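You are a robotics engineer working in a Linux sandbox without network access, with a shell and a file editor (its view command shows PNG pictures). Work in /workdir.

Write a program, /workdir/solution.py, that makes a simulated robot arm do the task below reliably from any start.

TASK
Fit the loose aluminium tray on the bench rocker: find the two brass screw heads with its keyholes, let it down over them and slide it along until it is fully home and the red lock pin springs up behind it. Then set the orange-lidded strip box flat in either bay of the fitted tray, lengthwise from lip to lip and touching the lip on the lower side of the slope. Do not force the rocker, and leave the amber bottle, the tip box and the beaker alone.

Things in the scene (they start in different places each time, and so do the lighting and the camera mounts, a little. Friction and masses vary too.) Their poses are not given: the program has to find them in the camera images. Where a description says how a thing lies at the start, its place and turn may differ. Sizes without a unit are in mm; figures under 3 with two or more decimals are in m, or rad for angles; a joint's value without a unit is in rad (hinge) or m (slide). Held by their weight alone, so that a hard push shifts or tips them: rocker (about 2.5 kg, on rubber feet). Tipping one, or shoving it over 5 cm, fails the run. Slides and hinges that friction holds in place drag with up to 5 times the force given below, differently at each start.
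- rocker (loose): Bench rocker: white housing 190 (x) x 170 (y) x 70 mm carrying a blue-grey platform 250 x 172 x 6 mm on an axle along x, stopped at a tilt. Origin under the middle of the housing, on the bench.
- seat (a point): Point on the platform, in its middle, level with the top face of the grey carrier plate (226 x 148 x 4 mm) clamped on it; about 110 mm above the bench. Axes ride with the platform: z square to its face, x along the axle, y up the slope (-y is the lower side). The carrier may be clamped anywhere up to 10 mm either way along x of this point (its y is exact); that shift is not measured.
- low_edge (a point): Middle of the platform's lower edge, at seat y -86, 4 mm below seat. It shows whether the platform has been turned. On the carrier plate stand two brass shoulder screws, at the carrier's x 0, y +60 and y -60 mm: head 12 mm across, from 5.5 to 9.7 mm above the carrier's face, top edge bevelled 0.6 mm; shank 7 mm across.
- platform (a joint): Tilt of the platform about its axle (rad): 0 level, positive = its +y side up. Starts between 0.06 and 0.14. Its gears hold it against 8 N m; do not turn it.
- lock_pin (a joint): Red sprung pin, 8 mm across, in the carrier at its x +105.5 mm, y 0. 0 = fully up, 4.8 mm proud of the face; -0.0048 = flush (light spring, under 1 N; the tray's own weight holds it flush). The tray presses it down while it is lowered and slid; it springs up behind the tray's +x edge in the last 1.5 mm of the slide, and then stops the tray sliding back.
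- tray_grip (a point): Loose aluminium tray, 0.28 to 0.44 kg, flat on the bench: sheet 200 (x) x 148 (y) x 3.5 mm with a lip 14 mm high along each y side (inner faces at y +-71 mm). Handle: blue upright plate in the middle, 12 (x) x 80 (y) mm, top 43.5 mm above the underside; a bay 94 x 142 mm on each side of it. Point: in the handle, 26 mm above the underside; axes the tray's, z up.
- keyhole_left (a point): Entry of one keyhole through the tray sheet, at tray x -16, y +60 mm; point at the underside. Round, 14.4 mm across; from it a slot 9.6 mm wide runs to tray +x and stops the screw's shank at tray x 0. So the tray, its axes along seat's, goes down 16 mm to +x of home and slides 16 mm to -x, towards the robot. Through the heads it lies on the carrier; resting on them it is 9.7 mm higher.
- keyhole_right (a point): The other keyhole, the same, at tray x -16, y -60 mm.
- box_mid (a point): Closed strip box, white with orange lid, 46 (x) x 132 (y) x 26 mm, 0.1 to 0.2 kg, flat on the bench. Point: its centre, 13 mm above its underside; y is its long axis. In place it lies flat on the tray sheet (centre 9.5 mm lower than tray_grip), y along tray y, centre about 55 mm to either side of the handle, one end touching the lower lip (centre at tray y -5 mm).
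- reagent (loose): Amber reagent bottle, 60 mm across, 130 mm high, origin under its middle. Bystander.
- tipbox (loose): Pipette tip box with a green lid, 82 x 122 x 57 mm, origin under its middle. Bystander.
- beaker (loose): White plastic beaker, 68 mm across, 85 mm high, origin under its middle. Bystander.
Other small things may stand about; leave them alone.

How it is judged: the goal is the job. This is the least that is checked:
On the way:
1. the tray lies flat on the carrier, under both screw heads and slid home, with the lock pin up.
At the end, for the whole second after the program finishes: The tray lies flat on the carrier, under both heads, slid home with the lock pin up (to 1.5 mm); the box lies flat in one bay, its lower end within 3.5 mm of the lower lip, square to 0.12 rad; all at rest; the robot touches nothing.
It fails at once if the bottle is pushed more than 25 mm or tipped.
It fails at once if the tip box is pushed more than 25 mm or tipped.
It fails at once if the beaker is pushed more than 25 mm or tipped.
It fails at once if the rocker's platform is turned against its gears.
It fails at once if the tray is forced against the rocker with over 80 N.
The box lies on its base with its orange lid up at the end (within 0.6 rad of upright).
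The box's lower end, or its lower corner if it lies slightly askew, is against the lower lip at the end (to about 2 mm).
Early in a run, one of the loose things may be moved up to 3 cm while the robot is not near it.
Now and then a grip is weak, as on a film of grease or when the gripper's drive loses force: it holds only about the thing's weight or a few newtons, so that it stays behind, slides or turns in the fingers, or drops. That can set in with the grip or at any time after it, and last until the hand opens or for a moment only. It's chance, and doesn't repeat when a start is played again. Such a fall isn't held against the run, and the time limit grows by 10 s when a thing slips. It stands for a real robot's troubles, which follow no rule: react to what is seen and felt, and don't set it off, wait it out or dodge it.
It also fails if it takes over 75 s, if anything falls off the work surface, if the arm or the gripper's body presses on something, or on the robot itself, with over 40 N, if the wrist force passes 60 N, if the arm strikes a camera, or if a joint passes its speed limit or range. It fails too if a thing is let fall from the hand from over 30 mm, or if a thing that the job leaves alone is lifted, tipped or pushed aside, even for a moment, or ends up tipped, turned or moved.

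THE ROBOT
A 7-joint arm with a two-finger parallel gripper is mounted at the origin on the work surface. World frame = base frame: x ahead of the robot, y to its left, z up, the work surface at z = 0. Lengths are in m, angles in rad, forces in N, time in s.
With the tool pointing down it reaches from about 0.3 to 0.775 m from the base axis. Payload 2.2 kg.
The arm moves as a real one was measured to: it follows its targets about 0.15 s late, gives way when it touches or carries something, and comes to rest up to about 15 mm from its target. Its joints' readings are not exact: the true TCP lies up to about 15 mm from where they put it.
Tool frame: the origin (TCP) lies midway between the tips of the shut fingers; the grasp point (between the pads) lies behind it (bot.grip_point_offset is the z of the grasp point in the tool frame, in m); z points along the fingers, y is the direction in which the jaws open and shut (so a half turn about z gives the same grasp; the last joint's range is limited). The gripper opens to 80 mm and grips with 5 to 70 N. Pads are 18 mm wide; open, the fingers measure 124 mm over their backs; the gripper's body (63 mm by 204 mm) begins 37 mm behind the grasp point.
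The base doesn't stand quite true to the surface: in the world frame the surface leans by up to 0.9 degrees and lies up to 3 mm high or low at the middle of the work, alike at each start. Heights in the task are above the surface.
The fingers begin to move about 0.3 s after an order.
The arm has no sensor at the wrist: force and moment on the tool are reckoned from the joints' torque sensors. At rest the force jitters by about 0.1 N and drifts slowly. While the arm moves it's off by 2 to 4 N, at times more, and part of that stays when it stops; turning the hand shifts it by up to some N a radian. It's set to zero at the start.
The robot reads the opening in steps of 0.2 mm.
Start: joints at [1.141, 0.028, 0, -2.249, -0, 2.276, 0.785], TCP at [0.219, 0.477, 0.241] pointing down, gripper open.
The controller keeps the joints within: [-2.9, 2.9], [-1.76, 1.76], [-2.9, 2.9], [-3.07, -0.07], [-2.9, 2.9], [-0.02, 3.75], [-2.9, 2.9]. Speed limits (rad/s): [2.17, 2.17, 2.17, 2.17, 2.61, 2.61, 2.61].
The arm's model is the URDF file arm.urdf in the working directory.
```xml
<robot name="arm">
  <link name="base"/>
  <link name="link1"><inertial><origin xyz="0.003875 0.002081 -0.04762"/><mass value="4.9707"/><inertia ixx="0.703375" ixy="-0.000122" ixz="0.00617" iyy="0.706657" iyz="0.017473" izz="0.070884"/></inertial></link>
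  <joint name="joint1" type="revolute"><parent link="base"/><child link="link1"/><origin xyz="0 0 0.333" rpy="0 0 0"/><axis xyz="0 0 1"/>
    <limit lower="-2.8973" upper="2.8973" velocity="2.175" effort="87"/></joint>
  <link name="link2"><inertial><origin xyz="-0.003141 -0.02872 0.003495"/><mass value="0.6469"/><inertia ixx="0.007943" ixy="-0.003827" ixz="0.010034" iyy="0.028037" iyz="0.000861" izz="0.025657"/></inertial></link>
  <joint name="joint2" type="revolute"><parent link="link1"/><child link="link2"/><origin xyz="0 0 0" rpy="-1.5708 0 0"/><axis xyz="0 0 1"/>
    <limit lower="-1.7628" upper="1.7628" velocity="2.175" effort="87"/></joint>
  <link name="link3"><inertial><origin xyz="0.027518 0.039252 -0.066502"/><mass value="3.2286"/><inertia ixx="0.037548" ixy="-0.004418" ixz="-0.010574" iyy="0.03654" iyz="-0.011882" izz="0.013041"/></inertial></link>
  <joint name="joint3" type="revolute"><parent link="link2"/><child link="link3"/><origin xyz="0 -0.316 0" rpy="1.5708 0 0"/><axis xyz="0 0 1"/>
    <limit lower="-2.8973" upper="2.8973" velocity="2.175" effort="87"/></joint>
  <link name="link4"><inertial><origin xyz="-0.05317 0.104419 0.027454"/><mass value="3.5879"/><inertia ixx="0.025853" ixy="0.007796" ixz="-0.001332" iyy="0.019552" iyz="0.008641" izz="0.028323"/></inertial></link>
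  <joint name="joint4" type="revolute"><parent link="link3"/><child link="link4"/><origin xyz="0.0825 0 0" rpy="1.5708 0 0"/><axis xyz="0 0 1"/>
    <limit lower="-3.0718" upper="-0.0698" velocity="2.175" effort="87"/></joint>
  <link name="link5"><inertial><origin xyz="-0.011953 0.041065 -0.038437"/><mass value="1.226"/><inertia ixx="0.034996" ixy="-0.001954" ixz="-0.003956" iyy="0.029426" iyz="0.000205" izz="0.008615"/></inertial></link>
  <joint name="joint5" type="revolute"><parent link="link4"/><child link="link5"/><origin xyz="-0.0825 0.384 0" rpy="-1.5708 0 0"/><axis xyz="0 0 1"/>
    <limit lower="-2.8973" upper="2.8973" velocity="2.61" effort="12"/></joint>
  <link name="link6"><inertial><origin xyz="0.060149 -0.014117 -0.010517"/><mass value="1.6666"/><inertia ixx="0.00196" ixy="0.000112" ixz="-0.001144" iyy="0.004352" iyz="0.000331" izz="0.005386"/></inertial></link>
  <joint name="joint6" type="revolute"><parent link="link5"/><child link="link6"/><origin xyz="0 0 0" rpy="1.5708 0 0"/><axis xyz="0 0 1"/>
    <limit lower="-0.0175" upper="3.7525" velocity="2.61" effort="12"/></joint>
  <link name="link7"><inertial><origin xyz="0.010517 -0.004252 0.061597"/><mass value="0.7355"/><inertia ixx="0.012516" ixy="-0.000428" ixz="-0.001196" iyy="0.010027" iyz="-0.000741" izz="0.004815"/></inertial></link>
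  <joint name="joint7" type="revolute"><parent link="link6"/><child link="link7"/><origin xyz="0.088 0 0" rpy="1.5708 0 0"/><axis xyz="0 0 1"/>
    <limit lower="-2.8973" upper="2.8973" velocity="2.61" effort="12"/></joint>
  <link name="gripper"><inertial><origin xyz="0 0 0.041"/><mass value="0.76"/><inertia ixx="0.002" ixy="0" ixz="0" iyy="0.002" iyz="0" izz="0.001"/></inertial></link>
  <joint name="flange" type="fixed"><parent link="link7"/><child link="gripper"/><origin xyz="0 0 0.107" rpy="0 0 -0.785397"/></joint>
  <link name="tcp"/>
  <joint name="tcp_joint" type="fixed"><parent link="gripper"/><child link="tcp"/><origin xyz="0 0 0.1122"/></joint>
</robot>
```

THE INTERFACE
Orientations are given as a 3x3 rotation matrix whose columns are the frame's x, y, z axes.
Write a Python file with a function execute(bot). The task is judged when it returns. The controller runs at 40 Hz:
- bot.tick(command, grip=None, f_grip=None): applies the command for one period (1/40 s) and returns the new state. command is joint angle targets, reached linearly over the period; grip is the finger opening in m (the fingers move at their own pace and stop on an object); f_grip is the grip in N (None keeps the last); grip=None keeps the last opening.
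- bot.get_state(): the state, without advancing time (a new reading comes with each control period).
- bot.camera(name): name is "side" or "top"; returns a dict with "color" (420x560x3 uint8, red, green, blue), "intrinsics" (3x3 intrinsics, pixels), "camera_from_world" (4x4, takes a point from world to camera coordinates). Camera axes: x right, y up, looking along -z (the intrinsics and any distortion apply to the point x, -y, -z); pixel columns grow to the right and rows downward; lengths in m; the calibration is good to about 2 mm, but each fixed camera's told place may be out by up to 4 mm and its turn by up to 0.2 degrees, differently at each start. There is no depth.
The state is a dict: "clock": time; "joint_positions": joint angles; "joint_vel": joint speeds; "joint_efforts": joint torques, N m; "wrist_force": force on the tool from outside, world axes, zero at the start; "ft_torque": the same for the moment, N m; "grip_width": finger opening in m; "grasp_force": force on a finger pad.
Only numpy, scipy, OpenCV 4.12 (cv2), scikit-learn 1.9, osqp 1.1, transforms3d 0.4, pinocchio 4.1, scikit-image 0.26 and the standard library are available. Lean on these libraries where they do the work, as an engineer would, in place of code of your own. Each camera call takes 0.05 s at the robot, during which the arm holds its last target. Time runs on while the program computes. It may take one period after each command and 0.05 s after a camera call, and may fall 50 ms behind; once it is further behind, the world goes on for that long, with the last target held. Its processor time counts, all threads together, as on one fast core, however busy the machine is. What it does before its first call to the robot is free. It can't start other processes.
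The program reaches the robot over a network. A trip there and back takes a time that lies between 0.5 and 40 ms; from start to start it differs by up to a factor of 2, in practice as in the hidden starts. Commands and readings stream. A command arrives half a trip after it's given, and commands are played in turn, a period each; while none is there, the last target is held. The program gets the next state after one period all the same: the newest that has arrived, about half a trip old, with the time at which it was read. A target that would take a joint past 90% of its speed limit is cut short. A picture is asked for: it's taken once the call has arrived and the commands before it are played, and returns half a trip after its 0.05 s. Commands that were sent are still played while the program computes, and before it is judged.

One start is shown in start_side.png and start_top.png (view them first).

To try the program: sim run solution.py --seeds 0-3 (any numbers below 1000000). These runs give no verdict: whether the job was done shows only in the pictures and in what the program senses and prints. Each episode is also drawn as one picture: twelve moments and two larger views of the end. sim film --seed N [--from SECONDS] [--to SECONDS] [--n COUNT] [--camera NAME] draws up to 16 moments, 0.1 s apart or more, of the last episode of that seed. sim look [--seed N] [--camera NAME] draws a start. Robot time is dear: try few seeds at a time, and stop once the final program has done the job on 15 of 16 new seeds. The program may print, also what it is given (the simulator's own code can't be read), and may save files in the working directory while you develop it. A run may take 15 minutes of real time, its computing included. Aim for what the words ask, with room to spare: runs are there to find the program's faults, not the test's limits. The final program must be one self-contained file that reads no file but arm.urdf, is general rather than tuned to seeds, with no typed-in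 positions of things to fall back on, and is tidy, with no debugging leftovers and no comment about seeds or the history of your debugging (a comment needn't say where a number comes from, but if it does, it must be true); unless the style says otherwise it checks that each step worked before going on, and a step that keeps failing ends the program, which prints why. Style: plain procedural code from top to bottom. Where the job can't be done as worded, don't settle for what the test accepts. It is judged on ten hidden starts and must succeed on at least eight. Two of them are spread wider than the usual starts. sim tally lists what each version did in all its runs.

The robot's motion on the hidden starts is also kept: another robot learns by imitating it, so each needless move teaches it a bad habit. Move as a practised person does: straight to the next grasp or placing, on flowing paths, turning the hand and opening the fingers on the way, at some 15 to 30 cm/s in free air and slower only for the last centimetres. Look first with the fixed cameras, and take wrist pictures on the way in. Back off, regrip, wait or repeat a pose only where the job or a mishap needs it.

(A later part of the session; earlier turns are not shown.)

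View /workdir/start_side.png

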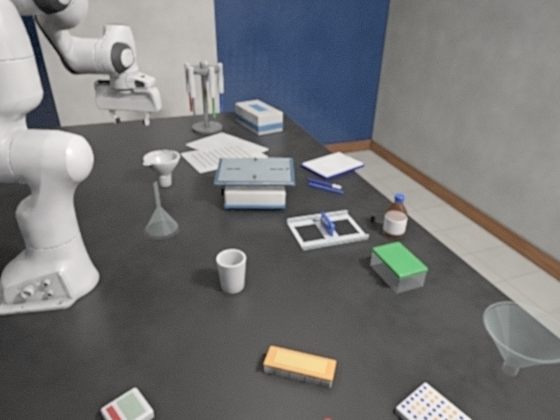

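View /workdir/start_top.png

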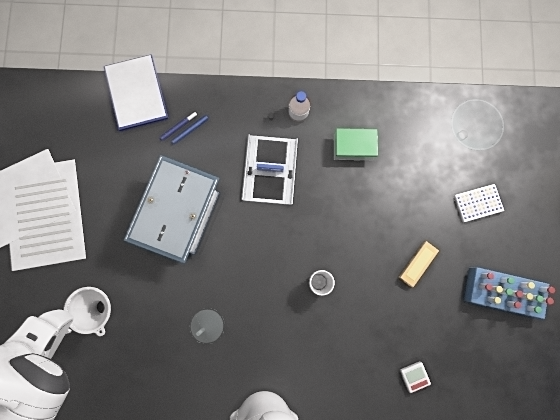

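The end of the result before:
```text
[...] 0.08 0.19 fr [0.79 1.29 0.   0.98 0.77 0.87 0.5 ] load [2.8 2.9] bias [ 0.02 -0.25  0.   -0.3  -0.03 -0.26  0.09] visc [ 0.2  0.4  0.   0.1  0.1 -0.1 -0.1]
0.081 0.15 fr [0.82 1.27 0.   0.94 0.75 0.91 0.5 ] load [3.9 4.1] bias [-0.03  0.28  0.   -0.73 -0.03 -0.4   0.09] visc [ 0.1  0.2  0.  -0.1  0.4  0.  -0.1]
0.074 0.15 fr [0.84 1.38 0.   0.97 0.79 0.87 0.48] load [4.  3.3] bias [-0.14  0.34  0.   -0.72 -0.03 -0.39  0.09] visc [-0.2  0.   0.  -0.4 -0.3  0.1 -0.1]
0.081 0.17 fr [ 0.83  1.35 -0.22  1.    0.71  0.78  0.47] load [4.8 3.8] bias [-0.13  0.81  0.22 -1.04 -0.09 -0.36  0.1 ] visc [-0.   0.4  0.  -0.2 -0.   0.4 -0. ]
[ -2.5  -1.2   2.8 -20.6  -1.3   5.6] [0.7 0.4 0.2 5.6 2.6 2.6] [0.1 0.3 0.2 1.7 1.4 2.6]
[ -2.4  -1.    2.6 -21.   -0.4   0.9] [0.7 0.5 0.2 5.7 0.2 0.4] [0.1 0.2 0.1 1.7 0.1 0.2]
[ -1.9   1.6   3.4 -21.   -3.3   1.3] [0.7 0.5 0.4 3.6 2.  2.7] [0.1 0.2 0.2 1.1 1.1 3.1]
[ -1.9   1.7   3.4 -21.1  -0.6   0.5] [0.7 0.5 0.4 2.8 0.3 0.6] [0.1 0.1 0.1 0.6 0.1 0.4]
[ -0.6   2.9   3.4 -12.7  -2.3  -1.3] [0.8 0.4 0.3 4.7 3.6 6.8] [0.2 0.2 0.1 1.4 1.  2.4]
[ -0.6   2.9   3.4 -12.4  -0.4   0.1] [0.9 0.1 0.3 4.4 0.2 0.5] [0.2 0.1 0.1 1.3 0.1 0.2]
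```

```bash
cd /workdir/dev; cat > t12.py <<'E'
from off import *
from common import snaps
import cv2
D=snaps(); rows={0:[],1:[]}
for d in D:
    V=views(d['top'],d['side']); T,s,sh=S.find_part(S.BOX,V)
    for c,v in enumerate(V):
        X,n,rate,off,w=S.measure(S.BOX,T,v,sh[v.name],2); 
        out=-np.cross([0,0,1],S.BOX.half)@T[:3,:3].T; out/=np.linalg.norm(out,axis=1)[:,None]
        facing=((v.eye-X)*out).sum(1)>0; ro=(rate*out).sum(1); end=abs(S.BOX.half[:,0])>0
        for k in np.flatnonzero(w>.5): rows[c].append([off[k],ro[k]*end[k]*1e-3,ro[k]*~end[k]*1e-3,-rate[k,2]*facing[k]*1e-3,-1]+list(np.kron(np.eye(40)[len(rows.get('n',[]))],n[k])))
    rows.setdefault('n',[]).append(1)
for c in (0,1):
    A=np.array(rows[c]); A=np.delete(A,4,1); w=np.ones(len(A))
    for it in range(5):
        x=np.linalg.lstsq(A[:,1:]*w[:,None],A[:,0]*w,rcond=None)[0]; r=A[:,0]-A[:,1:]@x; w=1/np.sqrt(1+(r/.3)**2)
    print('ends out, sides out, skirt (mm)',x[:3].round(2),r.std())
ims=[]
for i in (0,2,4,23):
    d=D[i]; V=views(d['top'],d['side']); T,s,sh=S.find_part(S.BOX,V)
    for v in V:
        u=S.project(v,T[:3,3]).astype(int); im=(v.image@S.ORANGE)[u[1]-40:u[1]+40,u[0]-40:u[0]+40]; ims.append(cv2.resize((im*.8+30).clip(0,255).astype(np.uint8),None,fx=5,fy=5,interpolation=0))
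from common import grid
cv2.imwrite('/tmp/a.png',grid(ims,4))
E
python t12.py
```

View /tmp/a.png

```text
ends out, sides out, skirt (mm) [0.43 0.97 0.58] 0.24058408202677942
ends out, sides out, skirt (mm) [-0.34 -0.26  0.31] 0.17202535998575322
```

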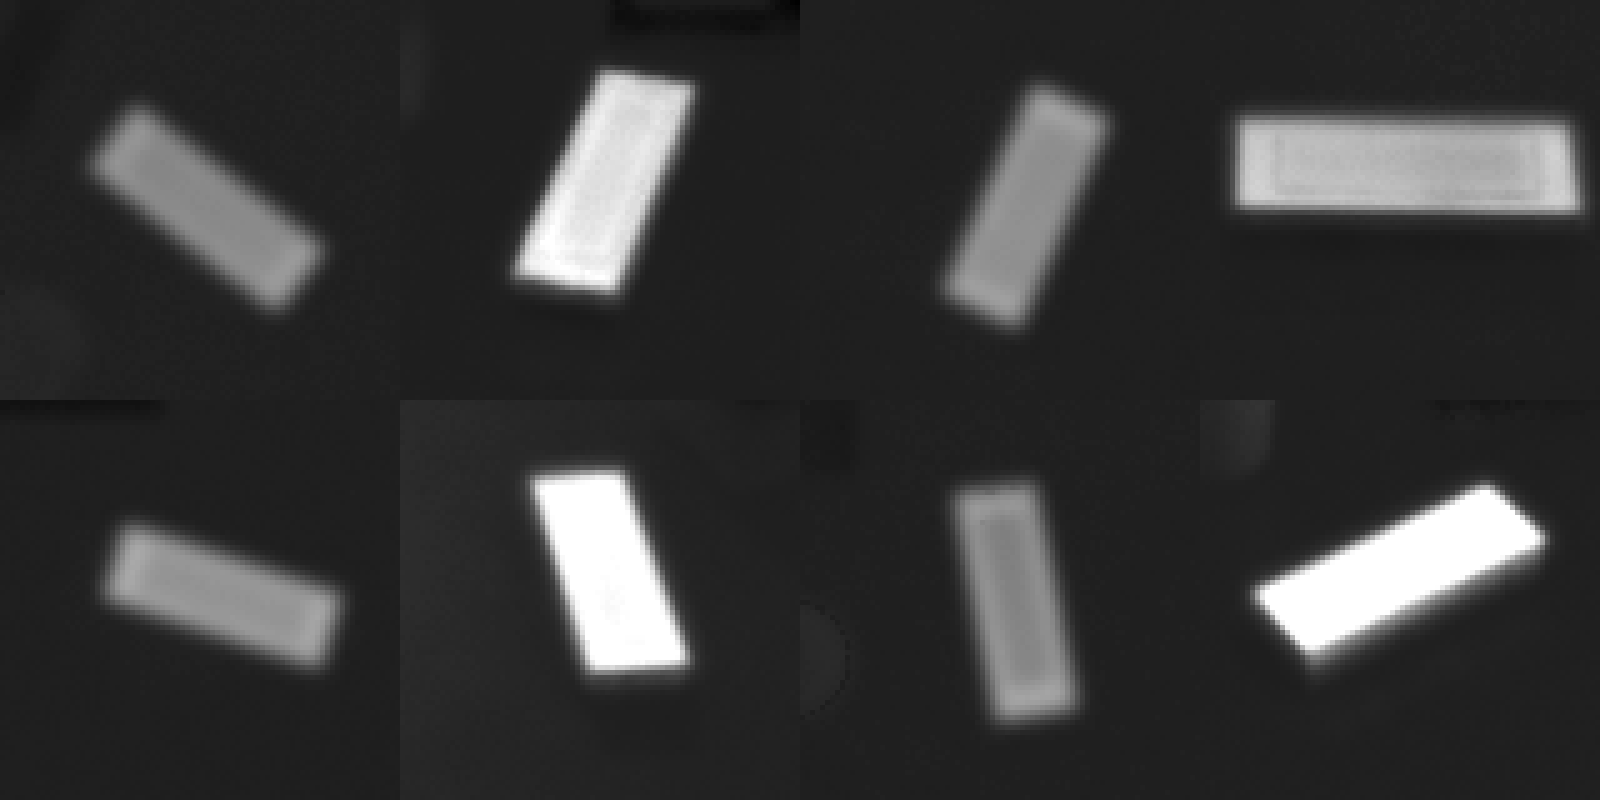

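```bash
cd /workdir/dev; cat > t13.py <<'E'
from ov import *
from plot import plot
pan=[]; ys=np.linspace(-.09,-.04,200); ims=[]
for k in ('247380','c09d9d'):
    L,P,N=pickle.load(open(f'data/run_{k}.pkl','rb')); seat,sh=S.find_seat(views(P[0],P[1]))
    for i in (13,14):
        p=P[i]; v=views(*[(p,None),(None,p)][i-13])[0]
        X=np.stack(np.broadcast_arrays(np.linspace(-.05,-.04,6)[:,None],ys[None],.0295+0*ys[None]),-1)
        c=S.colours(v,S.project(v,S.apply(seat,X))+sh[v.name]).mean(0); pan.append((k+v.name,np.c_[c,c[:,0]-c[:,2]]))
        ims.append(crop(p,S.project(v,S.apply(seat,np.array([-.057,-.06,.02]))),20,12)[0])
plot(ys*200,pan,W=960,H=240); cv2.imwrite('/tmp/a.png',np.hstack([cv2.imread('/tmp/p.png'),grid(ims,2)]))
E
python t13.py
```

View /tmp/a.png

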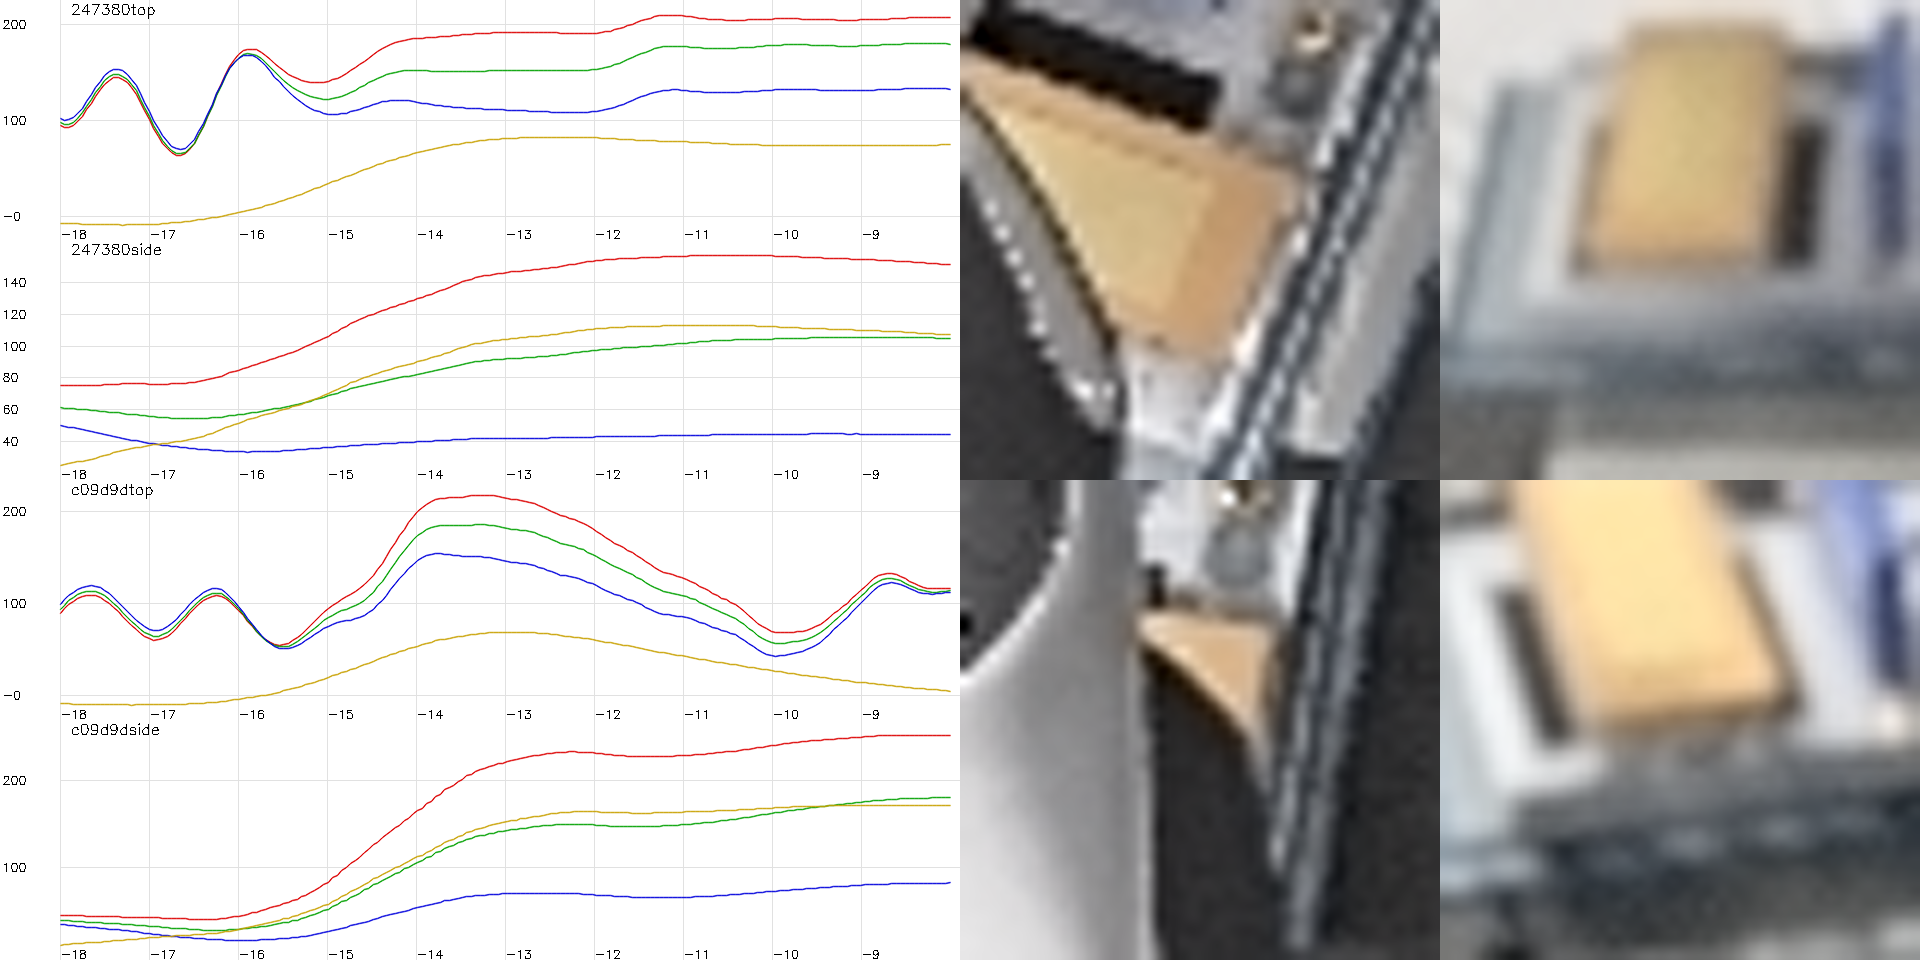

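```bash
cd /workdir; python - <<'E'
s=open('solution.py').read()
def rep(a,b):
    global s
    assert s.count(a)==1,(s.count(a),a); s=s.replace(a,b)
rep('''def model(pieces):
    return Record(**dict(zip(("mid", "half", "tone", "ridge", "only"), map(np.array, zip(*pieces)))))''','''def model(pieces, skirt=0):
    """`skirt`: how far (mm) the colour runs down those sides that face the top camera."""
    return Record(skirt=skirt * MM, **dict(zip(("mid", "half", "tone", "ridge", "only"), map(np.array, zip(*pieces)))))''')
rep("BOX = model(rectangle(-23, 23, -66, 66, 25, ORANGE))","BOX = model(rectangle(-23, 23, -66, 66, 26, ORANGE), skirt=7)")
rep('''    u = project(view, X)
    along = project(view, apply(T, shape.mid[use] + shape.half[use])) - u
''','''    half = shape.half[use] @ T[:3, :3].T
    if view.name == "top":
        X[np.cross(half, view.eye - X)[:, 2] < 0] -= shape.skirt * T[:3, 2]
    u = project(view, X)
    along = project(view, X + half) - u
''')
rep('''    return X, normal, rate, offset, ((merit[i] > 0) & ~behind_arm(view, X)) * b[i] ** 2 / (b[i] ** 2 + 30 ** 2)''','''    weight = (merit[i] > 0) * b[i] ** 2 / (b[i] ** 2 + 30 ** 2)
    seen = ~behind_arm(view, X)
    return X[seen], normal[seen], rate[seen], offset[seen], weight[seen]''')
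rep('''    use = (shape.only == "") | (shape.only == view.name)
''','''    use = (shape.only == "") | (shape.only == view.name)
''')
rep('''    share = np.mean((weight > 0.3) & (abs(offset - A @ dx) < 0.7))''','''    share = np.sum((weight > 0.3) & (abs(offset - A @ dx) < 0.7)) / max(len(A), len(shape.mid) / 2)''')
rep("Returns the pose, the share of the pieces that were seen, and the shifts.","Returns the pose, the share of the unhidden pieces that agree with it, and the shifts.")
a=s.index("WHOLE_BENCH = "); b=s.index("# ---------------------------------------------------------------- arm")
s=s[:a]+'''WHOLE_BENCH = (0.85, 1.2)
ANY_YAW = np.radians(np.arange(-90, 90, 5))
SMALL_YAW = np.radians(np.arange(-20, 21, 4))

# Spreads for fit(): of a thing that can only slide and turn, of one in a firm grip,
# of one that has slipped between the pads, and of one that may lie any way.
LYING = (0.02, 0.02, 1e-4, 1e-4, 1e-4, 0.1)
FIRM = (0.003, 0.003, 0.0015, 0.002, 0.001, 0.002)
SLIPPED = (0.003, 0.02, 0.01, 0.1, 0.001, 0.002)
FREE = (0.02, 0.02, 0.02, 0.1, 0.1, 0.1)


def best(fits):
    return max(fits, key=lambda found: found[1])


def find_seat(views):
    """The carrier's pose, and the picture shifts that make both cameras agree about it."""
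    rough, _ = search(CARRIER, views[:1], BENCH @ pose((0, 0, SEAT_HEIGHT)), WHOLE_BENCH, ANY_YAW)
    seat, share, shifts = fit(CARRIER, rough @ pose(roll=0.1), views, (0.02, 0.02, 1e-4, 0.04, 1e-4, 0.1))
    if share < 0.5:
        raise Mishap("the rocker's carrier is not to be seen")
    return seat, shifts


def follow(shape, last, views, spread, shifts, slack=0.045):
    """Find a thing again that has moved by up to `slack` in its own plane from the pose `last`."""
    rough, _ = search(shape, views, last, 2 * (abs(shape.mid[:, :2]).max(0) + slack + 0.01), SMALL_YAW)
    return best(fit(shape, guess, views, spread, shifts)[:2] for guess in (last, rough))


def find_on_bench(shape, views):
    rough, _ = search(shape, views, BENCH, WHOLE_BENCH, ANY_YAW)
    return fit(shape, rough, views, LYING)


def find_patch(views, tone, near):
    """Middle of the patch of colour nearest to a point, where the two cameras' sightings of it meet."""
    sightings = []
    for view in views:
        _, _, sizes, middles = cv2.connectedComponentsWithStats((view.image @ tone > 55).astype(np.uint8))
        sightings.append(middles[1:][sizes[1:, cv2.CC_STAT_AREA] > 20])
    points = []
    for a, b in product(*sightings):
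        point = cv2.triangulatePoints(views[0].P, views[1].P, a, b)[:, 0]
        point = point[:3] / point[3]
        if norm(project(views[1], point) - b) < 5 and -0.01 < point[2] < 0.22:
            points.append(point)
    return min(points, key=lambda point: norm((point - near)[:2]), default=None)


def find_tilted(part, views, near):
    """Find a part that has fallen on the rocker or leans against something."""
    patch = find_patch(views, part.tone, near)
    if patch is None:
        return None, 0, None
    tilts = [np.array([a, b, 0]) for a, b in product(np.linspace(-1, 1, 11), repeat=2) if np.hypot(a, b) < 1.05]
    planes = [pin.SE3(pin.exp3(tilt), patch).homogeneous @ pose((0, 0, -0.028)) for tilt in tilts]
    size = [2 * abs(part.shape.mid[:, :2]).max() + 0.07] * 2
    rough = sorted((search(part.shape, views, plane, size, ANY_YAW[::2]) for plane in planes), key=lambda found: -found[1])
    return best(fit(part.shape, fit(part.shape, T, views, FREE)[0], views, FREE) for T, _ in rough[:6])


def turn_keyholes_back(tray, views):
    """The mats look the same after a half turn; the keyholes' entries tell the two ways apart."""
    entries = np.array([(-16 + dx, y + dy, 3.5) for y in (-60, 60) for dx in (-3, 0, 3) for dy in (-3, 0, 3)]) * MM
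    light = [(colours(views[0], project(views[0], apply(T, entries))) @ LIGHT).mean() for T in (tray, tray @ HALF_TURN)]
    return tray if light[0] < light[1] else tray @ HALF_TURN


def outline(T, *rings):
    return apply(T, model(sum(rings, [])).mid)


def find_bystanders(views):
    """Points on the outside of the things that the hand must keep clear of."""
    tipbox, beaker, bottle = (search(shape, views[:1], BENCH, WHOLE_BENCH, yaws)[0]
                              for shape, yaws in ((TIPBOX, ANY_YAW[::2]), (BEAKER, [0]), (BOTTLE, [0])))
    tipbox = fit(TIPBOX, tipbox, views[:1], LYING)[0]
    return np.vstack([outline(tipbox, *(rectangle(-41, 41, -61, 61, z, GREEN) for z in (30, 57))),
                      outline(beaker, *(circle(34, z, LIGHT) for z in (30, 60, 85))),
                      outline(bottle, *(circle(30, z, BLUE) for z in (30, 65, 100, 130)))])


'''+s[b:]
rep('''its joint friction (N m)
# and the weight (N) by which the empty hand sags.''','''its joint friction and
# steady pull (N m), and the weight (N) by which the empty hand sags.''')
rep('''FRICTION = np.array([0.8, 1.16, 0.7, 0.9, 0.7, 0.7, 0.42])
SAG = 3.0''','''FRICTION = np.array([0.78, 1.3, 0.7, 0.97, 0.77, 0.87, 0.5])
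PULL = np.array([0, -0.3, 0, -0.26, -0.03, -0.26, 0.09])
SAG = 2.7''')
rep("bias=np.zeros(7)","bias=PULL.copy()")
rep("0.85 * FRICTION","0.9 * FRICTION")
a=s.index("# ---------------------------------------------------------------- grasping")
s=s[:a]+'''# ---------------------------------------------------------------- grasping

TRAY_PART = Record(name="tray", shape=TRAY, tone=BLUE, width=12 * MM, weight=3.5, opening=0.05, height=29 * MM,
                   shifts=[0], leans=[0.1], ends=[np.eye(4)])
BOX_PART = Record(name="box", shape=BOX, tone=ORANGE, width=46 * MM, weight=1.5, opening=0.066, height=18 * MM,
                  shifts=np.arange(0, 51, 10) * MM, leans=[0.1, 0.3, 0.5], ends=[np.eye(4), HALF_TURN])


def clearance(T, opening, points):
    """Least distance from the gripper's body and fingers at T to the points."""
    local = apply(inv(T), points)
    blocks = [((0, 0, 0.087), (0.104, 0.032, 0.05)), ((0, 0, 0.014), (opening / 2 + 0.022, 0.011, 0.023))]
    outside = [abs(local - centre) - half for centre, half in blocks]
    return min((norm(d.clip(0), axis=1) + d.max(1).clip(None, 0)).min() for d in outside)


def choose_grasp(arm, scene, part, where, goal):
    """Choose a grasp clear of the other things, as central as may be and with little turning.
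    The hand leans against the slope of the goal, so that it hides less of the part from above there.
    Returns the hand's pose for closing, its opening, and the grasp in the part's frame."""
    obstacles = np.vstack([scene.bystanders, outline(scene.seat, rectangle(-135, 135, -86, 86, -7, LIGHT))])
    options = []
    for end, flip, shift, lean, aside in product(part.ends, (np.eye(4), HALF_TURN), part.shifts, part.leans,
                                                 (0, -7 * MM, 7 * MM)):
        if lean > 0.1 and shift < 35 * MM:
            continue  # the gripper's body would meet the tray's handle
        grasp = pose((0, shift, part.height), roll=-lean) @ flip
        pick, opening = where @ end @ pose((aside, 0, 0)) @ grasp, part.opening + 2 * abs(aside)
        turns = np.array([last_joint(T) for T in (arm.goal, pick, goal @ grasp)])
        if abs(turns[1:]).max() > 2.7:
            continue
        room = clearance(pick, opening, obstacles)
        cost = (max(0, 14 * MM - room) / MM + shift / (15 * MM) + abs(aside) / (3 * MM) + 8 * lean
                + 0.3 * abs(np.diff(turns)).sum() + 0.2 * abs(turns[2]))
        options.append((cost, room, pick, opening, grasp))
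    if not options or max(option[1] for option in options) < -5 * MM:
        raise Mishap(f"there is no way for the hand to get at the {part.name}")
    return min(options, key=lambda option: option[0])[2:]


def above(T, where, height):
    """The pose T moved off along the z axis of `where`."""
    return pose(height * where[:3, 2]) @ T


def reach_over(arm, T):
    """Go across to T, keeping above the rocker and the bottle on the way."""
    start = arm.trail[-1]
    if norm(T[:2, 3] - start[:2]) > 0.05 and start[2] < 0.15:
        move(arm, pose((start[0], start[1], 0.16), *start[3:]), DOWN)
    move(arm, T, FAST)


def close_on(arm, pick, where):
    """Come down the last stretch, the fingers starting to shut as the hand gets there."""
    move(arm, above(pick, where, 15 * MM), DOWN)
    move(arm, pick, SLOW)
    wait(arm, 0.25)
    arm.opening = 0.0
    wait(arm, 0.35)


def confirm_grip(arm, part):
    arm.touching = True
    wait(arm, 1.0, lambda: arm.state["grasp_force"] > GRIP / 2)
    arm.touching = False
    if abs(arm.state["grip_width"] - part.width) > 3 * MM:
        raise Mishap(f"the fingers did not close on the {part.name}")
    arm.part = part


def carry(arm, grasp, target, top):
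    """Lift the part straight up until its underside is at the height `top`, and take it over and down to target."""
    start = arm.goal @ inv(grasp)
    tilt = np.arccos(min(start[2, 2], 1))
    top = max(top, start[2, 3] + 0.025 + 0.08 * tilt)
    move(arm, pose((0, 0, 8 * MM + 0.08 * tilt)) @ arm.goal, 0.1)
    move(arm, pose((start[0, 3], start[1, 3], top), yaw=heading(start)) @ grasp, 0.22)
    move(arm, at_height(target, top) @ grasp, 0.25)
    move(arm, target @ grasp, 0.1)
    arrive(arm, 1.5 * MM)


def see_in_hand(arm, scene, grasp):
    """Look how the part really sits in the fingers. Returns the grasp, and the pictures."""
    views = look(arm)
    shape, expected = arm.part.shape, hand(arm) @ inv(grasp)
    found, share, _ = fit(shape, expected, views, FIRM, scene.shifts)
    print(" firm", round(share, 2), (seen_from(expected, found) * 1000).round(1))
    if share < 0.75:
        pads = pose(grasp[:3, 3])
        other, other_share = best(
            follow(shape, expected @ pads @ pose((0, 0, sink), roll=turn) @ inv(pads), views, SLIPPED, scene.shifts)
            for turn, sink in product((0, -0.2, 0.2, -0.4, 0.4), (0, -0.012)))
        print(" slipped", round(other_share, 2), (seen_from(expected, other) * 1000).round(1))
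        if other_share > share + 0.15:
            found, share = other, other_share
    if share < 0.35:
        raise Mishap(f"the {arm.part.name} is not to be seen in the hand")
    return inv(found) @ hand(arm), views


def let_go(arm, opening):
    """Take the strain off the arm and order the fingers open."""
    arm.opening, arm.part = opening, None
    move(arm, hand(arm), 0.1)


def rise(arm, height):
    """Once the fingers are free, draw the hand straight up."""
    wait(arm, 0.6, lambda: arm.state["grip_width"] > min(arm.opening - 2 * MM, 0.07) and arm.state["grasp_force"] < 1
         or arm.state["grasp_force"] < 1)
    arm.touching = False
    move(arm, pose((0, 0, height)) @ hand(arm), DOWN)


def find_again(arm, scene, part):
    """After a mishap: set down what is still held, clear the view and find the part.
    Returns its pose, the picture shifts there, and the pictures."""
    stop_at = arm.goal[:3, 3]
    if arm.part:
        arm.part = None
        push(arm, -BENCH[:3, 2], 0.05, 6 * MM)
        let_go(arm, part.width + 10 * MM)
        rise(arm, 0.06)
    arm.opening, arm.touching = part.opening, False
    move(arm, at_height(arm.goal, max(arm.trail[-1][2], 0.15)), DOWN)
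    arrive(arm, 5 * MM)
    views = look(arm)
    where, share, shifts = find_on_bench(part.shape, views)
    print(" bench", round(share, 2), where[:3, 3].round(3))
    if share < 0.8:
        bearing = np.arctan2(stop_at[1], stop_at[0]) + 0.7
        move(arm, at_height(arm.goal, 0.23), DOWN)
        move(arm, pose((0.5 * np.cos(bearing), 0.5 * np.sin(bearing), 0.26), yaw=heading(arm.goal) + 0.35), FAST)
        arrive(arm, 5 * MM)
        views = look(arm)
        where, share, shifts = find_on_bench(part.shape, views)
        if share < 0.8:
            where, share, shifts = best([(where, share, shifts), find_tilted(part, views, stop_at)])
        print(" any", round(share, 2), seen_from(BENCH, where).round(3))
    if share < 0.5:
        raise Mishap(f"the {part.name} is not to be seen lying the right way up")
    return where, shifts, views


# ---------------------------------------------------------------- the tray

def recheck_seat(scene, views):
    seat, share = follow(CARRIER, scene.seat, views, LYING, scene.shifts)
    change = seen_from(scene.seat, seat)
    print(" seat", round(share, 2), (change * 1000).round(1))
    if share > 0.45 and (norm(change[:3]) > 0.8 * MM or abs(change[5]) > 0.008):
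        scene.seat = seat


def pick_tray(arm, scene):
    pick, arm.opening, grasp = choose_grasp(arm, scene, TRAY_PART, scene.tray, scene.seat)
    reach_over(arm, above(pick, scene.tray, 0.15))
    move(arm, above(pick, scene.tray, 0.09), DOWN)

    # The tray or the rocker may have been moved since the first look.
    tray, share = follow(TRAY, scene.tray, look(arm, ["side"]), LYING, scene.tray_shifts)
    change = seen_from(scene.tray, tray)
    print(" tray", round(share, 2), (change * 1000).round(1))
    if share > 0.5 and (norm(change[:3]) > 2 * MM or abs(change[5]) > 0.02):
        pick, scene.tray = tray @ inv(scene.tray) @ pick, tray
        move(arm, above(pick, tray, 0.06), DOWN)
    close_on(arm, pick, scene.tray)
    recheck_seat(scene, look(arm))
    confirm_grip(arm, TRAY_PART)
    return grasp


def is_down(scene, tray):
    """Does the tray lie on the carrier with the screws in its keyholes?"""
    x, y, z, _, _, yaw = seen_from(scene.seat, tray)
    return -2 * MM < x < SLIDE + 3 * MM and abs(y) < 3.5 * MM and abs(z) < 4 * MM and abs(yaw) < 0.05


def is_home(scene, tray):
    """Home to 1 mm: the pin is then clear of the tray's edge."""
    print(" home?", (seen_from(scene.seat, tray) * 1000).round(1))
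    return is_down(scene, tray) and seen_from(scene.seat, tray)[0] < 1 * MM


def lower_over_heads(arm, scene, grasp):
    """From just above the screws, let the keyholes down over the heads. If the tray lands on them,
    lift it off and try a little to the side, first the way that their bevels pushed it."""
    down = -scene.seat[:3, 2]
    aims = [(0, 0), (0, 2), (0, -2), (2, 0), (-2, 0)]
    for attempt in range(len(aims) + 1):
        x, y = np.array(aims.pop(0)) * MM
        move(arm, scene.seat @ pose((SLIDE + x, y, 18 * MM)) @ grasp, SLOW)
        move(arm, scene.seat @ pose((SLIDE + x, y, 9 * MM)) @ grasp, 0.018)
        free = arm.state["wrist_force"]
        push(arm, down, 19 * MM, 6 * MM)
        felt = (arm.state["wrist_force"] - free) @ scene.seat[:3, :3]
        print(" down", (seen_from(scene.seat, hand(arm) @ inv(grasp)) * 1000).round(1), felt.round(1))
        if seen_from(scene.seat, hand(arm) @ inv(grasp))[2] < 4.5 * MM:
            return
        if attempt == 0 and norm(felt[:2]) > 1.5:
            aims.insert(0, 1.5 * felt[:2] / norm(felt[:2]))
        if not aims:
            break
        move(arm, above(hand(arm), scene.seat, 5 * MM), SLOW)
        wait(arm, 0.2)
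        arm.touching = False
    raise Mishap("the keyholes did not find the screw heads")


def slide_home(arm, scene, grasp):
    """Slide the tray against the ends of its slots, and look whether it is there."""
    move(arm, ease_off(arm, -scene.seat[:3, 2], 4 * MM), SLOW)
    hit = push(arm, -scene.seat[:3, 0], SLIDE + 18 * MM, 11 * MM)
    print(" slid", hit, (seen_from(scene.seat, hand(arm) @ inv(grasp)) * 1000).round(1))
    views = look(arm)
    tray, share = follow(TRAY, scene.seat, views, (0.02, 0.02, 0.01, 0.02, 0.002, 0.01), scene.shifts)
    if share < 0.5 or not is_home(scene, tray):
        raise Mishap("the tray did not slide home")
    return views


def fit_tray(arm, scene):
    """Returns pictures taken with the tray home and the hand still at its handle."""
    for _ in range(TRIES):
        try:
            grasp = pick_tray(arm, scene)
            if is_down(scene, scene.tray):
                push(arm, -scene.seat[:3, 2], 8 * MM, 4 * MM)
            else:
                carry(arm, grasp, scene.seat @ pose((SLIDE, 0, 21 * MM)), scene.seat[2, 3] + 0.048)
                grasp, _ = see_in_hand(arm, scene, grasp)
                lower_over_heads(arm, scene, grasp)
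            views = slide_home(arm, scene, grasp)
            let_go(arm, BOX_PART.opening)
            return views
        except Mishap as why:
            print(f"{arm.state['clock']:.1f} s: {why}")
        scene.tray, scene.tray_shifts, views = find_again(arm, scene, TRAY_PART)
        scene.tray = turn_keyholes_back(scene.tray, views)
        recheck_seat(scene, views)
    raise Mishap("the tray could not be fitted")


# ---------------------------------------------------------------- the box

def see_fitted_tray(arm, scene):
    """With the hand away, check that the tray is still home and take its exact place."""
    tray, share, _ = fit(TRAY, scene.seat, look(arm, ["top"]), LYING, scene.shifts)
    if share > 0.6 and is_home(scene, tray):
        scene.tray = tray


def is_placed(scene, box):
    x, y, z, *_ = seen_from(scene.tray, box)
    askew = np.arcsin(abs(box[:3, 1] @ scene.tray[:3, 0]))
    print(" placed?", (seen_from(scene.tray, box) * 1000).round(1))
    return 29 * MM < abs(x) < 77 * MM and abs(y + 5 * MM) < 3 * MM and abs(z - SHEET) < 4 * MM and askew < 0.08


def set_in_bay(arm, scene, bay, grasp):
    """From just above the bay, let the box down between the lips and slide it against the lower one."""
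    move(arm, bay @ pose((0, -0.5 * MM, 20 * MM)) @ grasp, SLOW)
    move(arm, bay @ pose((0, -0.5 * MM, 4 * MM)) @ grasp, 0.035)
    push(arm, -bay[:3, 2], 14 * MM, 5 * MM)
    print(" box down", (seen_from(bay, hand(arm) @ inv(grasp)) * 1000).round(1))
    if seen_from(bay, hand(arm) @ inv(grasp))[2] > 5 * MM:
        raise Mishap("the box came down on a lip")
    move(arm, ease_off(arm, -bay[:3, 2], 1.5 * MM), SLOW)
    hit = push(arm, -bay[:3, 1], 20 * MM, 8 * MM)
    print(" box slid", hit, (seen_from(bay, hand(arm) @ inv(grasp)) * 1000).round(1))


def place_box(arm, scene, views):
    scene.tray, scene.bystanders = scene.seat, find_bystanders(views)
    box, share, _ = find_on_bench(BOX, views)
    if share < 0.4:
        raise Mishap("the box is not to be seen")
    # Of the two bays, the one nearer to the middle of the arm's reach.
    bay = min((pose((x, 0, SHEET)) for x in (-BAY, BAY)), key=lambda T: abs(norm((scene.seat @ T)[:2, 3]) - 0.5))
    rise(arm, 0.055)
    for _ in range(TRIES):
        try:
            pick, arm.opening, grasp = choose_grasp(arm, scene, BOX_PART, box, scene.tray @ bay)
            print(" box grasp", seen_from(np.eye(4), grasp).round(3), arm.opening)
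            reach_over(arm, above(pick, box, 0.125))
            close_on(arm, pick, box)
            see_fitted_tray(arm, scene)
            confirm_grip(arm, BOX_PART)
            carry(arm, grasp, scene.tray @ bay @ pose((0, 0, 25 * MM)), scene.seat[2, 3] + 0.065)
            grasp, _ = see_in_hand(arm, scene, grasp)
            set_in_bay(arm, scene, scene.tray @ bay, grasp)
            let_go(arm, BOX_PART.width + 7 * MM)
            rise(arm, 0.07)
            arrive(arm, 5 * MM)
            box, share = follow(BOX, scene.tray @ bay @ pose((0, -5 * MM, 0)), look(arm), LYING, scene.shifts)
            print(" end", share)
            if share > 0.5 and is_placed(scene, box):
                return
            raise Mishap("the box does not lie against the lower lip")
        except Mishap as why:
            print(f"{arm.state['clock']:.1f} s: {why}")
        box, _, views = find_again(arm, scene, BOX_PART)
        if is_placed(scene, box):
            return
    raise Mishap("the box could not be placed")


def execute(bot):
    arm = start_arm(bot)
    try:
        views = look(arm)
        scene = Record(bystanders=find_bystanders(views))
        scene.seat, scene.shifts = find_seat(views)
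        tray, share, scene.tray_shifts = find_on_bench(TRAY, views)
        if share < 0.5:
            raise Mishap("the tray is not to be seen")
        scene.tray = turn_keyholes_back(tray, views)
        views = fit_tray(arm, scene)
        place_box(arm, scene, views)
        print("Done: the tray is home and the box lies against its lower lip.")
    except Mishap as why:
        print(f"Stopped: {why}.")
'''
rep("SLIDE = 16 * MM\n","SLIDE = 16 * MM\nBAY = 60 * MM  # from the handle to the box's middle: leaves room for a finger to open between them\n")
rep("opening=0.08, force=50, part=None","opening=0.08, part=None")
rep("f_grip=arm.force","f_grip=GRIP")
rep("TURN_RATE = 1.3\n","TURN_RATE = 1.3\nGRIP = 60\n")
rep('''    wait(arm, 0.6, lambda: arm.state["grip_width"] > min(arm.opening - 2 * MM, 0.07) and arm.state["grasp_force"] < 1
         or arm.state["grasp_force"] < 1)
''','''    wait(arm, 0.6, lambda: arm.state["grasp_force"] < 1)
''')
open('solution.py','w').write(s)
E
sim run dev/run.py --seeds 3-10 | grep -v drawn
```

```text
seed 3: ran (54.32 s, 1.5 s of it while the program computed)
  peaks (forces smoothed over 0.04 s; joint_speed as a share of its limit): {'wrist_N': 29.09, 'joint_speed': 0.31}
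  printed:
     tray 1.0 [-0.   0.1 -0.   0.   0.   4.8]
     seat 0.92 [ 0.1 -0.  -0.  -0.  -0.  -0.1]
     firm 0.89 [ 1.8 -1.   0.  -0.5  0.1 -0.1]
     down [15.9 -0.3 -0.1  1.2 -0.5 -1.2] [-1.4 -0.6  7.2]
     slid True [ -2.1   0.7   0.5   8.4 -14.9   3. ]
     home? [-2.4 -0.6  2.1 -6.3 -0.5  7.8]
    11.8 s: the tray did not slide home
     bench 0.24 [0.625 0.52  0.001]
     any 1.0 [-0.073  0.283  0.118  0.049  0.004  0.064]
     seat 0.52 [-0.4  0.1 -0.3 -0.  -0.  -0.3]
     tray 1.0 [-0.1  0.1 -0.   0.   0.3  5.6]
     seat 0.65 [-0.5  0.7  0.   0.   0.3  4.1]
     firm 0.97 [ 0.2 -0.6 -7.6 -0.5  0.1  0.4]
     down [17.5  1.5  3.5  3.1 -4.2  0.7] [-2.1 -0.2  9.2]
     slid True [ 15.9   2.3   3.4   5.3 -10.6   0.1]
     home? [15.2  3.   3.9 -2.8 -1.2  9. ]
    23.6 s: the tray did not slide home
     bench 0.16 [ 0.502  0.492 -0.001]
     any 1.0 [-0.06   0.289  0.118  0.047  0.005  0.065]
     seat 0.51 [11.9  4.5 -0.   0.1  0.7 10.7]
     tray 1.0 [ 0.   0.2 -0.   0.   0.3  6.7]
     seat 0.57 [-0.3  0.6 -0.   0.   0.3  3.6]
     firm 0.92 [-0.2 -0.7 -8.1 -0.4  0.1  0.4]
     down [17.9  1.3  3.5  2.3 -4.2 -0.9] [-2.  -0.6  8.9]
     slid True [ 17.2   1.7   3.5   4.4 -11.3  -1.6]
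     home? [18.1  2.2  3.6 -2.6 -0.8 11.8]
    35.9 s: the tray did not slide home
     bench 0.28 [0.841 0.306 0.001]
     any 1.0 [-0.046  0.294  0.118  0.046  0.006  0.077]
     seat 0.54 [14.3  3.7 -0.3  0.1  0.8 12. ]
     tray 1.0 [-0.1  0.  -0.   0.   0.2  3.6]
     seat 0.56 [-0.   0.7 -0.  -0.  -0.2 -2.4]
     firm 0.92 [-0.6 -0.5 -7.8 -0.3  0.1  0.3]
     down [19.3  1.7  3.9  5.  -8.9  0.5] [-1.1 -1.2  8.3]
     slid True [ 19.    1.8   3.9   5.7 -13.1  -1.2]
     home? [21.3  2.1  3.7 -9.4 -0.8 13.2]
    48.1 s: the tray did not slide home
     bench 0.31 [0.841 0.306 0.001]
     any 1.0 [-0.029  0.3    0.116  0.044  0.006  0.082]
     seat 0.53 [17.1  3.5 -0.3  0.1  1.  14.1]
    Stopped: the tray could not be fitted.
    log data/run_09f20d.pkl
seed 4: ran (25.52 s, 0.36 s of it while the program computed)
  peaks (forces smoothed over 0.04 s; joint_speed as a share of its limit): {'wrist_N': 10.79, 'joint_speed': 0.4}
  printed:
     tray 1.0 [-0.   0.   0.   0.   0.   2.4]
     seat 0.94 [ 0.  -0.  -0.   0.   0.   0.3]
     firm 1.0 [ 0.9 -4.3  1.6 -0.5  0.2 -0.5]
     down [16.3 -0.6  1.8  0.1 -0.6  1.9] [-1.5 -4.1  6.4]
     slid True [-0.6  0.3  1.7  9.7 -8.3  1. ]
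     home? [-0.4 -0.   2.2 -5.5  0.3  3.9]
     box grasp [ 0.     0.     0.018 -0.1   -0.     0.   ] 0.066
     home? [-0.2  1.5 -0.2 -0.  -0.2 -2. ]
     firm 0.59 [-1.1  3.4 -0.2 -0.   0.   0.1]
     slipped 0.96 [  -4.2   -2.4  -16.2 -236.3    5.7   69.5]
     box down [ 0.2 -0.5 -4.3  3.3 -0.5 -1.2]
     box slid True [ 0.5 -9.3 -2.2  8.6 -4.9  5.2]
     end 0.8928571428571429
     placed? [-55.8  -6.9   2.8  -0.9  -8.7  -9. ]
    Done: the tray is home and the box lies against its lower lip.
    log data/run_247380.pkl
seed 5: stopped at 53.13 s: the arm or the gripper's body pressed on something with over 40 N (gripper body/arm wrist3 on table_c0) (53.13 s, 1.17 s of it while the program computed)
  peaks (forces smoothed over 0.04 s; joint_speed as a share of its limit): {'wrist_N': 41.79, 'joint_speed': 0.81}
  printed:
     tray 0.96 [  9.9 -21.1   0.    0.    0.    2.9]
     seat 0.98 [-0.  -0.  -0.  -0.  -0.  -0.3]
     firm 0.97 [ 0.5 -5.2  0.1 -0.7 -0.  -0.3]
     down [16.  -0.3 -0.1  0.3  0.2  0.8] [-0.4 -1.8  6.3]
     slid True [ -0.8   0.4   0.3   6.7 -14.1   7.3]
     home? [ -0.4   0.3   0.8 -17.3  -0.4   6. ]
     box grasp [ 0.     0.     0.018 -0.1   -0.     0.   ] 0.066
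     home? [-0.2  1.2 -0.1 -0.  -0.1 -0.9]
     firm 0.74 [-0.5  1.7 -1.6  0.1  0.   0.2]
     slipped 0.81 [  0.9   0.7  -6.8 -67.8   0.    0.3]
     box down [-0.  -1.   0.4  0.6  0.1 -0.5]
     box slid True [ 0.9 -9.2  1.   4.7 -7.2  3.8]
     end 0.9629629629629629
     placed? [-58.8  -8.5   3.8  -0.   -0.4  -4.9]
    24.4 s: the box does not lie against the lower lip
     bench 0.5 [0.857 0.392 0.002]
     any 1.0 [-0.041  0.149  0.117  0.07  -0.012 -0.18 ]
     placed? [-60.6  -7.7   7.6  -8.2  -6.1  -4.9]
     box grasp [ 0.     0.     0.018 -0.1   -0.     0.   ] 0.066
     home? [ 0.7 -2.1  0.2  0.1  0.5  6.2]
     firm 0.62 [-0.7 -1.  -2.2  0.1  0.   0.5]
     slipped 0.85 [  -2.5   -8.5   10.2 -270.6   -0.     0.4]
     box down [-0.3  0.3 22.1  7.5 -1.6  3.6]
    32.8 s: the box came down on a lip
     bench 0.48 [0.857 0.392 0.002]
     any 0.65 [-0.42  -0.436 -0.034  0.891 -0.856 -0.782]
     placed? [-337.  -653.5  -93.2  877.5 -789.8 -601.6]
     box grasp [ 0.     0.     0.018 -0.1   -0.     0.   ] 0.066
     home? [ 0.1 -1.6  0.1  0.   0.3  3.9]
    42.7 s: the fingers did not close on the box
     bench 0.5 [0.856 0.392 0.002]
     any 0.69 [-0.416 -0.422  0.002  0.884 -0.894 -0.819]
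     placed? [-333.9 -638.   -58.   875.1 -827.3 -635.8]
     box grasp [ 0.     0.     0.018 -0.1   -0.     0.   ] 0.066
     home? [ 0.1 -1.6  0.1  0.   0.3  3.7]
    52.5 s: the fingers did not close on the box
    log data/run_c09d9d.pkl
seed 6: ran (23.88 s, 0.12 s of it while the program computed)
  peaks (forces smoothed over 0.04 s; joint_speed as a share of its limit): {'wrist_N': 10.69, 'joint_speed': 0.41}
  printed:
     tray 1.0 [ 0.  -0.2  0.  -0.  -0.  -4.6]
     seat 1.0 [-0.1  0.  -0.  -0.  -0.  -0. ]
     firm 0.97 [-2.  -3.5  1.2 -0.7 -0.  -0.3]
     down [16.  -0.3  0.7 -0.3 -1.1  2.2] [-1.5  0.7  5.5]
     slid True [ -0.9   0.5   1.3   5.  -16.4   6.4]
     home? [ -0.8  -0.1   2.  -16.4   0.2   7.6]
     box grasp [ 0.     0.05   0.018 -0.3   -0.     0.   ] 0.066
     home? [-0.   0.9 -0.1  0.   0.   0.1]
     firm 0.78 [-2.6 -3.2 -6.6  0.8 -0.1 -0.5]
     box down [-0.1 -0.4 -0.3 -1.5 -0.1 -0.8]
     box slid True [  1.3 -10.5   0.6   4.4  -5.6   2.4]
     end 0.8809523809523809
     placed? [-59.8  -7.9   3.3   0.    0.    0.3]
    Done: the tray is home and the box lies against its lower lip.
    log data/run_bd427d.pkl
seed 7: ran (26.47 s, 0.42 s of it while the program computed)
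  peaks (forces smoothed over 0.04 s; joint_speed as a share of its limit): {'wrist_N': 11.17, 'joint_speed': 0.3}
  printed:
     tray 1.0 [ 0.  -0.1 -0.   0.   0.   1.4]
     seat 1.0 [ 0. -0. -0. -0.  0.  0.]
     firm 1.0 [-1.6 -4.7  0.  -0.6 -0.1 -0. ]
     down [16.  -0.2 -0.1  0.2 -0.8  0.9] [-1.8 -2.2  4.7]
     slid True [ -1.8   0.8   0.5   7.6 -14.6   6.3]
     home? [ -1.7   0.3   1.  -14.9  -0.1   8.3]
     box grasp [ 0.     0.     0.018 -0.1   -0.     0.   ] 0.066
     home? [-0.6  1.1 -0.1  0.   0.1  0.6]
     firm 0.96 [-1.1 -1.4 -0.9  0.1  0.   0.3]
     box down [ 0.  -0.7 -2.   0.2 -0.7  1.3]
     box slid True [ 1.  -8.7 -1.1  4.7 -7.6  4.7]
     end 1.0
     placed? [-58.8  -8.4   3.4   0.    0.3   3.3]
    22.0 s: the box does not lie against the lower lip
     bench 0.27 [ 0.557  0.406 -0.001]
     any 1.0 [-0.047  0.142  0.114  0.084  0.008 -0.214]
     placed? [-61.3  -7.4   5.  -10.9  17.3   2.6]
    Done: the tray is home and the box lies against its lower lip.
    log data/run_4e03dc.pkl
seed 8: ran (25.26 s, 0.14 s of it while the program computed)
  peaks (forces smoothed over 0.04 s; joint_speed as a share of its limit): {'wrist_N': 10.34, 'joint_speed': 0.32}
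  printed:
     tray 1.0 [16.5  4.9  0.   0.   0.   0.4]
     seat 0.97 [ 0.1  0.  -0.   0.   0.   0. ]
     firm 0.94 [-1.8 -0.6  1.5 -0.   0.1 -0.6]
     down [16.  -0.1  0.8 -0.2 -1.2 -0.3] [-2.5  0.   4.6]
     slid True [ -1.7   0.3   1.    2.4 -15.9   5.6]
     home? [ -1.7  -0.2   1.7 -13.3  -0.8   3.6]
     box grasp [ 0.     0.     0.018 -0.1   -0.     0.   ] 0.066
     home? [-1.5  0.3 -0.  -0.  -0.5 -3.6]
     firm 0.75 [-1.6 -2.1  0.6 -0.2  0.   0.1]
     box down [-0.2 -0.3 -1.1  0.  -0.9 -0.2]
     box slid True [ 1.2 -9.2 -0.9  2.4 -3.6  4.9]
     end 0.5151515151515151
     placed? [-61.3  -7.4   2.7   0.7  10.4  71.1]
    Done: the tray is home and the box lies against its lower lip.
    log data/run_f97216.pkl
seed 9: ran (28.43 s, 0.48 s of it while the program computed)
  peaks (forces smoothed over 0.04 s; joint_speed as a share of its limit): {'wrist_N': 12.55, 'joint_speed': 0.28}
  printed:
     tray 1.0 [-14.5  19.1  -0.    0.    0.    2.5]
     seat 0.97 [-0.  -0.  -0.  -0.   0.   0.1]
     firm 0.97 [ 1.5 -6.7  0.6 -0.5  0.3 -0.5]
     down [16.1 -0.6  0.2 -0.4 -1.   1.2] [-1.  -0.5  5.6]
     slid True [ -1.1   0.5   1.    4.9 -18.    4. ]
     home? [-1.1  0.4  1.3 -8.7 -0.3  4.3]
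     box grasp [ 0.     0.     0.018 -0.1   -0.     0.   ] 0.066
     home? [-0.4  1.1 -0.1 -0.  -0.1 -0.8]
     firm 0.84 [ 0.8  1.3 -0.7  0.1  0.  -0.1]
     box down [-0.2 -0.7 -0.8 -0.1 -0.5  0.5]
     box slid True [ 1.5 -8.9 -0.3  3.3 -6.5  6.7]
     end 0.84375
     placed? [-58.3  -8.4   3.9   0.2   2.8  23.2]
    23.9 s: the box does not lie against the lower lip
     bench 0.35 [ 0.501  0.518 -0.001]
     any 1.0 [-0.072  0.298  0.115  0.125 -0.099  0.22 ]
     placed? [ -55.8   -6.6    5.8   -2.6 -111.4    8.7]
    Done: the tray is home and the box lies against its lower lip.
    log data/run_f48dab.pkl
seed 10: ran (48.93 s, 1.25 s of it while the program computed)
  peaks (forces smoothed over 0.04 s; joint_speed as a share of its limit): {'wrist_N': 10.62, 'joint_speed': 0.92}
  printed:
     tray 0.89 [ 0.3  0.1 -0.   0.   0.   1.3]
     seat 1.0 [ 0.1 -0.  -0.   0.   0.   0.3]
     firm 1.0 [ 0.7 -5.1  0.7 -0.6  0.  -0.4]
     down [16.1 -0.3  0.6 -0.1 -1.1  2. ] [-1.4 -2.4  5.9]
     slid True [  0.1   0.5   1.1   7.4 -12.6   7.2]
     home? [  0.2   0.4   1.2 -22.    0.4   2.2]
     box grasp [ 0.     0.     0.018 -0.1   -0.     0.   ] 0.066
     home? [ 0.   1.2 -0.1 -0.  -0.  -0.1]
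     firm 0.76 [ 0.6 -5.4  0.7  0.   0.   0. ]
     box down [ 0.1 -0.4  0.1  0.4 -0.9  2.6]
     box slid True [ 0.7 -8.8  1.   6.7 -7.   5.7]
     end 0.9
     placed? [-59.3  -8.2   3.9   0.    0.7   5.3]
    22.8 s: the box does not lie against the lower lip
     bench 0.46 [0.857 0.392 0.002]
     any 0.67 [-0.071  0.167  0.178  0.955  0.113 -0.124]
     placed? [-66.8 -15.3  69.8 815.2 252.9 122.7]
     box grasp [ 0.     0.     0.018 -0.1   -0.     0.   ] 0.066
     home? [ 0.5 -0.9  0.1  0.   0.3  2.3]
    30.0 s: the fingers did not close on the box
     bench 0.46 [0.857 0.392 0.002]
     any 0.69 [-0.057  0.167  0.171  0.786 -0.373 -0.376]
     placed? [ -53.7   -9.8   62.4  711.1 -261.5  -96.4]
     box grasp [ 0.     0.     0.018 -0.1   -0.     0.   ] 0.066
     home? [ 0.7 -1.   0.1 -0.  -0.1 -0.8]
    37.1 s: the fingers did not close on the box
     bench 0.44 [0.857 0.392 0.002]
     any 0.67 [-0.063  0.176  0.158  0.693 -0.071 -0.26 ]
     placed? [-61.5  -4.9  49.  578.9  28.3  12.1]
     box grasp [ 0.     0.     0.018 -0.1   -0.     0.   ] 0.066
     home? [ 0.8 -1.   0.1  0.   0.3  2.2]
    44.4 s: the fingers did not close on the box
     bench 0.44 [0.857 0.392 0.002]
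     any 0.69 [-0.057  0.169  0.169  0.767 -0.352 -0.359]
     placed? [ -54.7   -8.4   60.   690.  -242.8  -79.4]
    Stopped: the box could not be placed.
    log data/run_65c1f4.pkl
8 run
```

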